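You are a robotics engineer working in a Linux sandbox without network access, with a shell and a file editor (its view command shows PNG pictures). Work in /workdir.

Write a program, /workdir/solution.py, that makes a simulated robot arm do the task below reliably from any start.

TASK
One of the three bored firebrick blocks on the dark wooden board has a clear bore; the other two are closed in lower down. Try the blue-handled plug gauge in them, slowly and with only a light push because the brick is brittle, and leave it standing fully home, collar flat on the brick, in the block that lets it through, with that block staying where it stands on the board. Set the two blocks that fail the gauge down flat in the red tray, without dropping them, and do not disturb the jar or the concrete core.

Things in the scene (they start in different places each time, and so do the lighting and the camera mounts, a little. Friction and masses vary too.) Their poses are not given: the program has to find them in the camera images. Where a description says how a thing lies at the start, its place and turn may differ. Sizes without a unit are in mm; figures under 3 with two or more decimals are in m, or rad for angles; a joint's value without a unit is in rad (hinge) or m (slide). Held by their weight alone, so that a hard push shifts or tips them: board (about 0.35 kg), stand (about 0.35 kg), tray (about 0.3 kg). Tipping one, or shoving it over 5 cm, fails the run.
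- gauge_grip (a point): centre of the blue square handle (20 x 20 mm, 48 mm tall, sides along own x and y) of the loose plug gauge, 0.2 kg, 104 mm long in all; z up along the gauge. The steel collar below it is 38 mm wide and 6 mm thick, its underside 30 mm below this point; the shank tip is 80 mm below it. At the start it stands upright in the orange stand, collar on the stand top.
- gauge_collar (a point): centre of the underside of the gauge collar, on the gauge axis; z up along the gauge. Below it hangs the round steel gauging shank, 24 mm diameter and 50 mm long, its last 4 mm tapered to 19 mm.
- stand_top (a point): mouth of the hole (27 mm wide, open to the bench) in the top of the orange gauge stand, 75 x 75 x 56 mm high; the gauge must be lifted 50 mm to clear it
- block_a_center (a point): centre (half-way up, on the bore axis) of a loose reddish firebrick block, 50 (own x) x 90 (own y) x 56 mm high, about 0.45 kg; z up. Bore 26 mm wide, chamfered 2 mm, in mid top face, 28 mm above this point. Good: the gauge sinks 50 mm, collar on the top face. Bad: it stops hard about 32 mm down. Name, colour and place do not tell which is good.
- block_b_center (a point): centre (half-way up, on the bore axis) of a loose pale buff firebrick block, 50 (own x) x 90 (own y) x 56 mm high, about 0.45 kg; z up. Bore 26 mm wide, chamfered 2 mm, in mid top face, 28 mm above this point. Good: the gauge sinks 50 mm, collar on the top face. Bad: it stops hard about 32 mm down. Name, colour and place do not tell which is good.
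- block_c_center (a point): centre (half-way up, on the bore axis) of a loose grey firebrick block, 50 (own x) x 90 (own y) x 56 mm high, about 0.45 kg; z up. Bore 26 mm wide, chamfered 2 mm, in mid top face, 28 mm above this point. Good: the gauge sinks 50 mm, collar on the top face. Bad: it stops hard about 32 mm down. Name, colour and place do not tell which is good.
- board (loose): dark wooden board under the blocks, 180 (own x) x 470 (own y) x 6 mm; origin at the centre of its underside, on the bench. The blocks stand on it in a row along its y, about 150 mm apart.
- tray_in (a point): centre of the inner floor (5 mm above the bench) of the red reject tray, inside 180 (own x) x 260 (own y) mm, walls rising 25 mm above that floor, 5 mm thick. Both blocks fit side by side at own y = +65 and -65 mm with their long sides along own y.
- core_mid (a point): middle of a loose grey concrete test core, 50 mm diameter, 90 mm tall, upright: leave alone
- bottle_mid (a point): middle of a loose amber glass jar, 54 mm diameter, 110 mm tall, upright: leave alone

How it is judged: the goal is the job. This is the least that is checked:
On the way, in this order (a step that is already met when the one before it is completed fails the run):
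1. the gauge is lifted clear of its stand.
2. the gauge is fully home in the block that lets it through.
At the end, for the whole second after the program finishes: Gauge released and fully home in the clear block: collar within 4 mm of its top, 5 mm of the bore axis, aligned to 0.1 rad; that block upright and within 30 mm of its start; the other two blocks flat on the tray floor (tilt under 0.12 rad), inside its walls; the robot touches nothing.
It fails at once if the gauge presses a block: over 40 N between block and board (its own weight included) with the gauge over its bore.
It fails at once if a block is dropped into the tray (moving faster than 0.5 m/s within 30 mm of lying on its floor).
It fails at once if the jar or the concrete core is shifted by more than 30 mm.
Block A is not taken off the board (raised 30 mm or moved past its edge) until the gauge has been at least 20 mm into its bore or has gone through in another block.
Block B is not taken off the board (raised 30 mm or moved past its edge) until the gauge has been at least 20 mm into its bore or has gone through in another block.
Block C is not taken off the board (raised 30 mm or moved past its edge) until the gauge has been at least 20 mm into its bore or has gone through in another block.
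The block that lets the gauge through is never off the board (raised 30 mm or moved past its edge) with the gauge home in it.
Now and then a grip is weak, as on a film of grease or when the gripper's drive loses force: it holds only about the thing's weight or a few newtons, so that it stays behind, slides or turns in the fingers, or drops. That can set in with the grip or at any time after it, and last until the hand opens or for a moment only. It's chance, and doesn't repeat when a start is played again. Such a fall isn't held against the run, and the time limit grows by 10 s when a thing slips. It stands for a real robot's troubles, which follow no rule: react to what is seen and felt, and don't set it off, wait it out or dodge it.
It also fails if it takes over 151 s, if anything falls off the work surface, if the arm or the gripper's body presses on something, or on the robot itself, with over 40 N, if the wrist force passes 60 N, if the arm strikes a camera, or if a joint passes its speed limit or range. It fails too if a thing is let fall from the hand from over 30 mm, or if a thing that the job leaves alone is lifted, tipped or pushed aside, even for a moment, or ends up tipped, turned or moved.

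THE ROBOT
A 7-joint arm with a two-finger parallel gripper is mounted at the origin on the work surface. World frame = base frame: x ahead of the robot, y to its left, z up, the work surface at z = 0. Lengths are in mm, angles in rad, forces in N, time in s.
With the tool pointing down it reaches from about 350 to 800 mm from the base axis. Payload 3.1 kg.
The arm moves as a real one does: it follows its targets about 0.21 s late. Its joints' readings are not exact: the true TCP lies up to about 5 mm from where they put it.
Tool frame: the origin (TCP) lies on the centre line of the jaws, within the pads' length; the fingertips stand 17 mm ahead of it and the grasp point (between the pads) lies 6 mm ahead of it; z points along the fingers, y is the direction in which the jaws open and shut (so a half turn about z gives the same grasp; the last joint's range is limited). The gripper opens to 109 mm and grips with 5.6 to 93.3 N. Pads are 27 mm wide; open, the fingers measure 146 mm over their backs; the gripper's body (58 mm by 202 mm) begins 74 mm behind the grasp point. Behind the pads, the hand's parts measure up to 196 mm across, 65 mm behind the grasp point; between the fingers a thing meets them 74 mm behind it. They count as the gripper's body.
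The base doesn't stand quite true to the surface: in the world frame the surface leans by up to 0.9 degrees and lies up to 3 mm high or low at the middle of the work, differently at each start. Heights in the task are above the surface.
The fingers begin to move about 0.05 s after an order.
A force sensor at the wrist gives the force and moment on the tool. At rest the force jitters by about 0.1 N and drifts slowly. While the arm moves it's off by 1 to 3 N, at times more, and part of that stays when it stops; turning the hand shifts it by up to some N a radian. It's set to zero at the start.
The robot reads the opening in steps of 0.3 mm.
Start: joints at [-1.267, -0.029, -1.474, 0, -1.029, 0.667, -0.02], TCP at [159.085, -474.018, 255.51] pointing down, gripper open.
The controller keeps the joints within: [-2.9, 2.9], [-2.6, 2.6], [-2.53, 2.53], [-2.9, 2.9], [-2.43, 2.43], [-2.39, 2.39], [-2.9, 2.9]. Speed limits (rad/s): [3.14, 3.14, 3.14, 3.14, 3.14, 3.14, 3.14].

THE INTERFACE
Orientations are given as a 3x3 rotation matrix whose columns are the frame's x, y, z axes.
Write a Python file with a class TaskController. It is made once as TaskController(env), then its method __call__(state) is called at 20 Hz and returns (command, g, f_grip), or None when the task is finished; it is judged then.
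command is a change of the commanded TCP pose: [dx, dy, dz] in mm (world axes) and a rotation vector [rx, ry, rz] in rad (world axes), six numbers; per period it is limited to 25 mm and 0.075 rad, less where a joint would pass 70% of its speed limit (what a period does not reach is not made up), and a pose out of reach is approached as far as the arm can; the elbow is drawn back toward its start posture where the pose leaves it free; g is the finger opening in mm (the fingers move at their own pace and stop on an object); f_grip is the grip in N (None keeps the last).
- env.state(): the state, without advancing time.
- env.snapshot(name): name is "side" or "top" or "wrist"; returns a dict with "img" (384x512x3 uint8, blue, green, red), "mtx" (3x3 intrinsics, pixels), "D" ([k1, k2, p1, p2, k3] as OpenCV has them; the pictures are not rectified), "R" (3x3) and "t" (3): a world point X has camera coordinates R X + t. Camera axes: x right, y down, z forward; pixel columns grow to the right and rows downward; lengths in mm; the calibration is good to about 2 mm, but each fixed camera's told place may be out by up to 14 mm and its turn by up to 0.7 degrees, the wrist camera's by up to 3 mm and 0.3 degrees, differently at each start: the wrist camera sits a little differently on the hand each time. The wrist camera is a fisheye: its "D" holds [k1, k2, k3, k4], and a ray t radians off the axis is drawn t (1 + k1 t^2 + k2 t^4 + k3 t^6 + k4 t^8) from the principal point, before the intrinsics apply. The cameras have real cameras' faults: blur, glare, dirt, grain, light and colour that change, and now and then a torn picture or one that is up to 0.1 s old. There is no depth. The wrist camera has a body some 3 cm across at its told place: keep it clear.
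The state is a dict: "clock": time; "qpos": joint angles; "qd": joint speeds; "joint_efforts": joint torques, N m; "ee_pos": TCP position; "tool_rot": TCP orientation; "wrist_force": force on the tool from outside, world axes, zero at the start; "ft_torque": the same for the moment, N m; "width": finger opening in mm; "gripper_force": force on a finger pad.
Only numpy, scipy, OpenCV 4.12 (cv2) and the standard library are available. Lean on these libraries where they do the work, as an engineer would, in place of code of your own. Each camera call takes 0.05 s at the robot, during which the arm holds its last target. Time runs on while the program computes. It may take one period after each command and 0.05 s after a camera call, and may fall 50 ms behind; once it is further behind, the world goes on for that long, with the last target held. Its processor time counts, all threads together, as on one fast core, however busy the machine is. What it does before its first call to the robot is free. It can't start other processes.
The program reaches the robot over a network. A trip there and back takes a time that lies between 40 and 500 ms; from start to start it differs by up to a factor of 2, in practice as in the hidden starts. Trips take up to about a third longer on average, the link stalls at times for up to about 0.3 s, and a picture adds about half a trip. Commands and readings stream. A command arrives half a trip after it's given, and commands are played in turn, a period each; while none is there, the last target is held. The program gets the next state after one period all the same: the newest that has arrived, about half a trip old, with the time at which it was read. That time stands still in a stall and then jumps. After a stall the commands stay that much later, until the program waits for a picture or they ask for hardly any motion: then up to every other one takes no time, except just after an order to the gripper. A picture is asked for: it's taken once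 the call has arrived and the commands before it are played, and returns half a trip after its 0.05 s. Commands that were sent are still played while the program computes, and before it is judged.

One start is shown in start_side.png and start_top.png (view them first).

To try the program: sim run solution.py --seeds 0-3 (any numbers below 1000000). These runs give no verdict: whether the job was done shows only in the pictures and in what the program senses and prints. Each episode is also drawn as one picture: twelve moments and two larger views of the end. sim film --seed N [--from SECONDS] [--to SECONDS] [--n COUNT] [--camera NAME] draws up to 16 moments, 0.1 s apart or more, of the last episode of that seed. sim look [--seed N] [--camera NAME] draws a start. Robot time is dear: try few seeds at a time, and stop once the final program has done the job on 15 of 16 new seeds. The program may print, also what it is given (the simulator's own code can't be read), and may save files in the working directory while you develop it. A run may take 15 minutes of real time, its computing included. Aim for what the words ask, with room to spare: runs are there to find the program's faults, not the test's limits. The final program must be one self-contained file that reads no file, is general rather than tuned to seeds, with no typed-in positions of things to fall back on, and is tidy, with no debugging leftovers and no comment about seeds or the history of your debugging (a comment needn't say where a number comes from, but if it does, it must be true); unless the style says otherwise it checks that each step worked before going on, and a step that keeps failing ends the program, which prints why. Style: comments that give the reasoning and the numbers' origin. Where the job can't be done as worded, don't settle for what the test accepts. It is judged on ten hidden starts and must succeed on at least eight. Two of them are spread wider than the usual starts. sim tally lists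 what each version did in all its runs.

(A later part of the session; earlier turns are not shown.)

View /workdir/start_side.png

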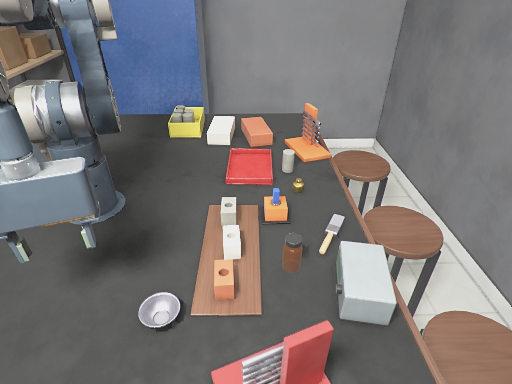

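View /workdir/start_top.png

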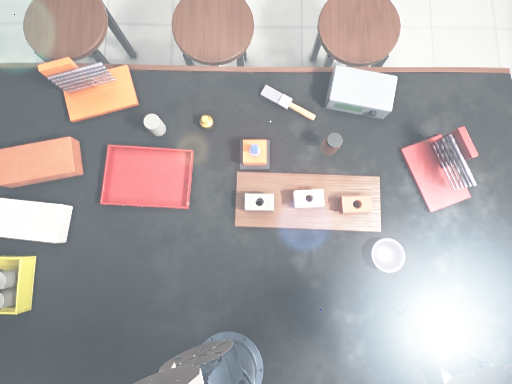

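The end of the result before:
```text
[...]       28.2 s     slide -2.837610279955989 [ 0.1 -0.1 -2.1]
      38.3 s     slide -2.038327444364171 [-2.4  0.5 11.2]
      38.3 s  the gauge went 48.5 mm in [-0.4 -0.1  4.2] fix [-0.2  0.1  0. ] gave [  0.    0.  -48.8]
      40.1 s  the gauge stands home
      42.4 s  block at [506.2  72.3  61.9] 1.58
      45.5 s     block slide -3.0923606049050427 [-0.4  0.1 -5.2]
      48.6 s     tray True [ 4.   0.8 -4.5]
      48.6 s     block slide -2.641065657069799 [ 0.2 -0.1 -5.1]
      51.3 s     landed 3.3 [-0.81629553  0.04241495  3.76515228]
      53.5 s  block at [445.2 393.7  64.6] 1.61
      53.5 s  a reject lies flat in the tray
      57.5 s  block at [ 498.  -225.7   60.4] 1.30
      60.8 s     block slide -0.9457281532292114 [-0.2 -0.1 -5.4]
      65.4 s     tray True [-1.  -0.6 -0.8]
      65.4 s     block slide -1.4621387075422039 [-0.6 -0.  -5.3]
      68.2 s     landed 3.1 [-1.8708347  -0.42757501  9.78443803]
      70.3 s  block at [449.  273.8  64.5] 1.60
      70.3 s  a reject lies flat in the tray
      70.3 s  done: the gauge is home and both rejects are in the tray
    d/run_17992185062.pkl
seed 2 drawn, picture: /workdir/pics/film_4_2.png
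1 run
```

View /workdir/pics/film_4_2.png

```bash
cd /workdir; cat > tr.py <<'E'
import pickle,sys,numpy as np
np.set_printoptions(precision=1,suppress=True,linewidth=200)
l,sh=pickle.load(open(sys.argv[1],'rb'));a,b=map(float,sys.argv[2:4]);k=int(sys.argv[4]) if len(sys.argv)>4 else 2
for st,p in l[::k]:
    if a<=st['clock']<=b: print('%.2f'%st['clock'],p[:3],st['ee_pos'],st['wrist_force'],'%.1f %.1f'%(st['width'],st['gripper_force']))
E
python3 tr.py d/run_17992185062.pkl 8.5 12 2;python3 tr.py d/run_17992185062.pkl 16.5 24 3
```

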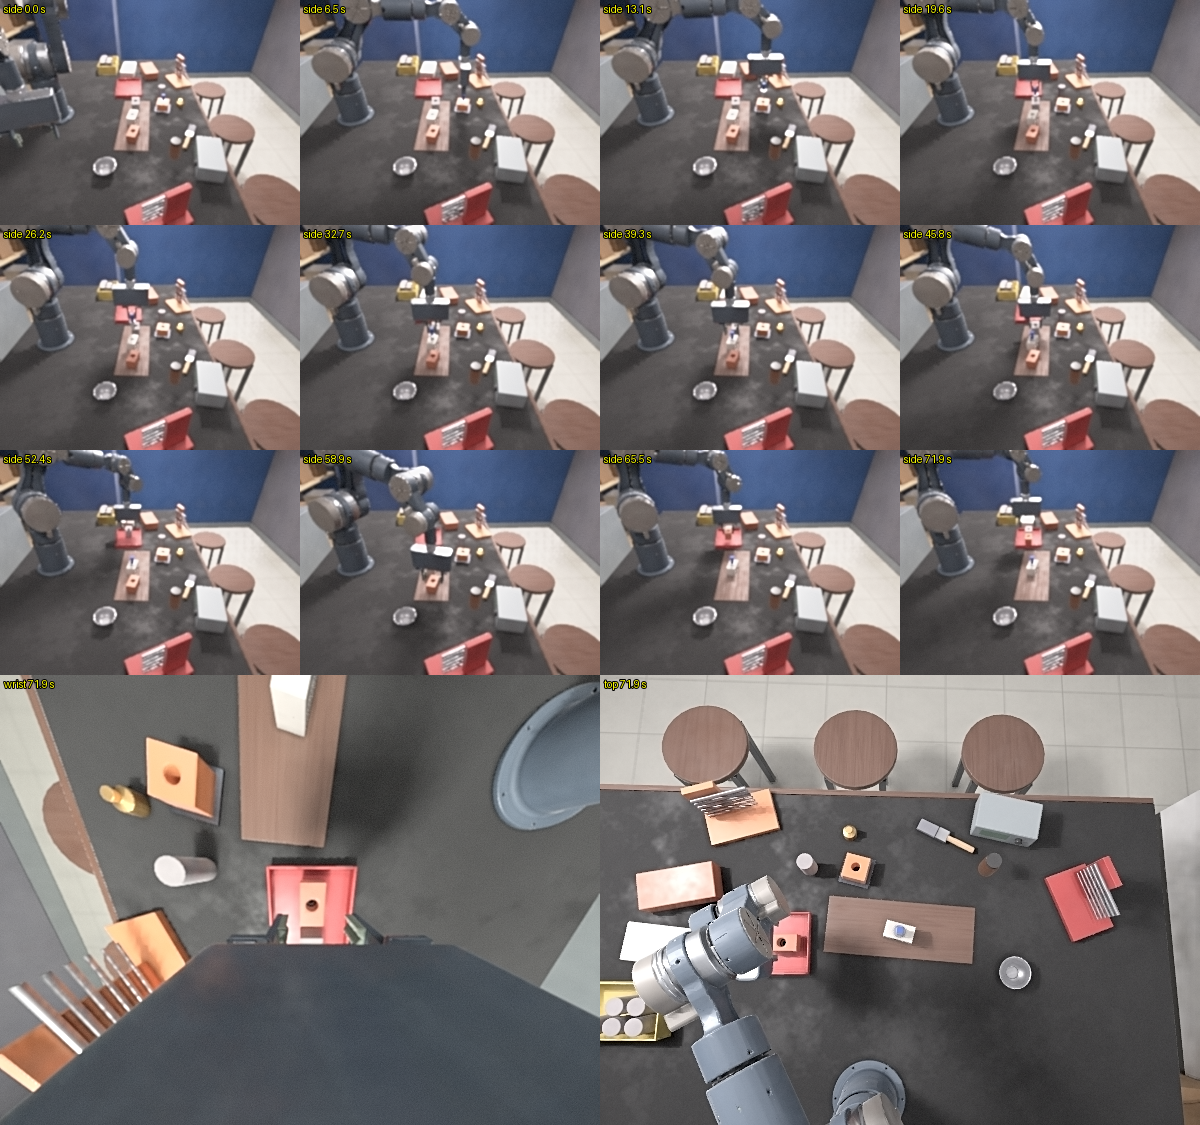

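```text
8.52 [688.1  62.9 150. ] [684.8  62.5 150. ] [ 0.  -0.1 -0.3] 50.1 0.0
8.64 [689.1  63.1 149.4] [685.   62.5 150. ] [ 0.1 -0.3 -0.4] 50.1 0.0
8.74 [689.1  63.1 144.5] [685.   62.5 150. ] [ 0.1 -0.1 -0.5] 50.1 0.0
8.83 [689.1  63.1 135.7] [685.   62.5 150. ] [-0.  -0.2 -0.3] 50.1 0.0
8.93 [689.1  63.1 124.7] [685.1  62.5 150. ] [-0.3  0.  -0.5] 50.1 0.0
9.03 [689.1  63.1 113.7] [686.4  62.6 150.2] [-0.5 -0.1 -0.4] 50.1 0.0
9.14 [689.1  63.1 104.9] [688.3  62.9 149.6] [ 0.4 -0.6 -0.3] 50.1 0.0
9.23 [689.1  63.1 100. ] [688.7  63.  147.5] [ 0.2  0.5 -0.5] 50.1 0.0
9.33 [689.1  63.1  99.3] [689.8  63.1 143. ] [ 0.9 -0.1  0.8] 50.1 0.0
9.43 [689.1  63.1  99.3] [689.7  63.1 134.9] [0.5 0.8 0.9] 50.1 0.0
9.52 [689.1  63.1  99.3] [688.6  63.  124.8] [-0.7 -1.2 -1.4] 50.1 0.0
9.62 [689.1  63.1  99.3] [688.4  63.  114.6] [-0.4 -0.6 -1.3] 50.1 0.0
9.73 [689.1  63.1  99.3] [688.1  63.  105.4] [ 0.4 -1.  -1.2] 50.1 0.0
9.84 [689.1  63.1  99.3] [688.3  63.  101.2] [-0.2 -0.1 -1. ] 50.1 0.0
9.89 [689.1  63.1  99.3] [688.7  63.  100.7] [-0.1 -0.1 -1. ] 50.1 0.0
10.04 [689.1  63.1  99.3] [689.7  63.1 100.7] [-0.1  0.1 -0. ] 37.6 0.0
10.13 [689.1  63.1  99.3] [689.5  63.1 100.3] [-1.2 -0.6  1.4] 20.0 4.1
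10.22 [689.1  63.1  99.7] [689.6  63.1 100.2] [-0.6 -0.3  2.6] 20.0 8.0
10.89 [689.1  63.1 102.5] [689.8  63.1 100.2] [-1.4 -0.3  6.4] 20.0 8.0
11.02 [689.1  63.1 108. ] [689.8  63.1 100.2] [-1.5 -0.3  6.4] 20.0 8.0
11.13 [689.1  63.1 115.7] [689.8  63.1 100.2] [-1.4 -0.3  6.4] 20.0 8.0
11.21 [689.1  63.1 125.1] [689.8  63.1 100.2] [-1.4 -0.4  6.5] 20.0 8.0
11.32 [689.1  63.1 135.6] [689.8  63.1 100.2] [-1.2 -0.2  6.4] 20.0 8.0
11.41 [689.1  63.1 146.6] [689.8  63.1 100.2] [-0.5 -0.3  5.4] 20.0 8.0
11.53 [689.1  63.1 157.1] [688.2  63.  100.4] [ 0.4 -0.  -3.2] 20.0 8.0
11.64 [689.1  63.1 166.5] [687.3  63.  105.8] [-0.1  0.2 -3.9] 20.0 8.0
11.73 [689.1  63.1 174.2] [688.3  63.  114.9] [ 0.   1.1 -2. ] 20.0 8.0
11.83 [689.1  63.1 179.7] [689.4  63.1 125.4] [ 0.2 -1.  -1.7] 20.0 8.0
11.92 [689.1  63.1 182.5] [689.4  63.1 134. ] [ 0.2  0.3 -1.9] 20.0 8.0
16.58 [506.3  72.4 158. ] [506.5  72.7 159.5] [ 0.1 -0.  -2.1] 20.0 8.0
16.75 [506.3  72.4 155.9] [506.5  72.5 159.4] [-0.1 -0.  -2. ] 20.0 8.0
16.79 [506.3  72.4 155.4] [506.5  72.4 159.4] [-0.  -0.1 -2.2] 20.0 8.0
17.02 [506.3  72.4 155.4] [506.4  72.4 159.2] [ 0.2  0.  -2.1] 20.0 8.0
17.20 [506.3  72.4 155.4] [506.3  72.4 158.4] [-0.4 -0.  -2.4] 20.0 8.0
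17.36 [506.3  72.4 155.1] [506.7  72.4 157.6] [-0.2  0.5 -2. ] 20.0 8.0
17.49 [506.3  72.4 153.8] [506.4  72.4 156.3] [ 0.  -0.2 -2.6] 20.0 8.0
17.64 [506.3  72.4 153.1] [506.3  72.4 155.6] [-0.2 -0.1 -2.1] 20.0 8.0
17.81 [506.3  72.4 153. ] [506.4  72.4 155.5] [-0.   0.  -2.1] 20.0 8.0
17.93 [506.3  72.4 152.6] [506.4  72.4 155.1] [-0.1 -0.2 -2. ] 20.0 8.0
18.10 [506.3  72.4 151.3] [506.2  72.4 153.8] [-0.   0.3 -2.2] 20.0 8.0
18.25 [506.3  72.4 150.7] [506.2  72.4 153.2] [ 0.1  0.2 -1.8] 20.0 8.0
18.41 [506.3  72.4 150.6] [506.3  72.4 153.1] [ 0.   0.2 -1.8] 20.0 8.0
18.56 [506.3  72.4 149.9] [506.4  72.4 152.4] [-0.1  0.4 -2.1] 20.0 8.0
18.71 [506.3  72.4 148.8] [506.2  72.4 151.3] [-0.   0.1 -2. ] 20.0 8.0
18.82 [506.3  72.4 148.3] [506.2  72.4 150.8] [ 0.1  0.3 -2.2] 20.0 8.0
18.97 [506.3  72.4 148.2] [506.3  72.4 150.7] [-0.   0.3 -2.1] 20.0 8.0
19.14 [506.3  72.4 147.5] [506.4  72.4 150. ] [-0.  -0.1 -2.1] 20.0 8.0
19.27 [506.3  72.4 145.4] [506.2  72.4 149.1] [ 0.  -0.2 -2.1] 20.0 8.0
19.43 [506.3  72.4 143.3] [506.2  72.4 148.5] [-0.1  0.1 -2.3] 20.0 8.0
19.61 [506.3  72.4 141.2] [506.3  72.4 148.3] [-0.1 -0.1 -2.1] 20.0 8.0
19.75 [506.3  72.4 139.1] [506.5  72.4 147.3] [-0.2  0.1 -1.9] 20.0 8.0
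19.88 [506.3  72.4 137. ] [506.2  72.4 145.4] [-0.8  0.3 -2. ] 20.0 8.0
20.05 [506.3  72.4 134.9] [506.3  72.4 143.2] [-0.2  0.  -1.8] 20.0 8.0
20.20 [506.3  72.4 132.8] [506.3  72.4 141.1] [-0.   0.5 -2.1] 20.0 8.0
20.35 [506.3  72.4 130.7] [506.3  72.4 139.1] [ 0.  -0.4 -2.2] 20.0 8.0
20.51 [506.3  72.4 128.6] [506.3  72.4 136.8] [-0.5  0.2 -2.3] 20.0 8.0
20.64 [506.3  72.4 126.5] [506.3  72.4 135. ] [-0.1  0.5 -2.2] 20.0 8.0
20.78 [506.3  72.4 124.4] [506.3  72.5 133.2] [-0.   0.3 -2.1] 20.0 8.0
20.93 [506.3  72.4 124.4] [506.3  72.5 131.1] [ 0.1 -0.1 -1.8] 20.0 8.0
21.09 [506.3  72.4 124.4] [506.3  72.5 128.9] [ 0.   0.3 -2. ] 20.0 8.0
21.25 [506.3  72.4 124.4] [506.3  72.5 126.7] [-0.6  0.4 -2.2] 20.0 8.0
21.40 [506.3  72.4 123.3] [506.1  72.5 124.9] [-0.2 -0.1 -2.6] 20.0 8.0
21.56 [506.3  72.4 123. ] [506.3  72.5 124.6] [-0.1  0.  -2.2] 20.0 8.0
21.70 [506.3  72.4 122.9] [506.4  72.5 124.5] [-0.1 -0.1 -1.9] 20.0 8.0
21.82 [506.3  72.4 122.8] [506.4  72.5 124.4] [ 0.1 -0.3 -2. ] 20.0 8.0
21.98 [506.3  72.4 121.9] [506.3  72.5 123.5] [ 0.1 -0.4  0.6] 20.0 8.0
22.15 [506.3  72.4 121.9] [506.4  72.5 123.5] [-0.6 -0.2  1.8] 20.0 8.0
22.30 [506.3  72.4 123.2] [506.4  72.5 123.4] [-0.8 -0.1  3.4] 20.0 8.0
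22.45 [506.3  72.4 123.2] [506.5  72.5 123.3] [-1.6 -0.2  7.2] 20.0 8.0
22.60 [506.3  72.4 123.6] [506.6  72.5 123.2] [-1.7 -0.4  9.2] 20.0 8.0
23.29 [506.3  72.4 130.1] [506.6  72.5 123.2] [-1.8 -0.3  9.3] 20.0 8.0
23.43 [506.3  72.4 142.8] [506.6  72.5 123.2] [-1.9 -0.3  9.2] 20.0 8.0
23.61 [506.3  72.4 158.2] [506.6  72.5 123.2] [-1.8 -0.2  9.2] 20.0 8.0
23.77 [506.3  72.4 172.2] [506.4  72.5 123.6] [ 0.7 -0.  -2.1] 20.0 8.0
23.91 [506.3  72.4 181.1] [505.5  72.4 130.6] [-0.7 -0.4 -2.5] 20.0 8.0
```

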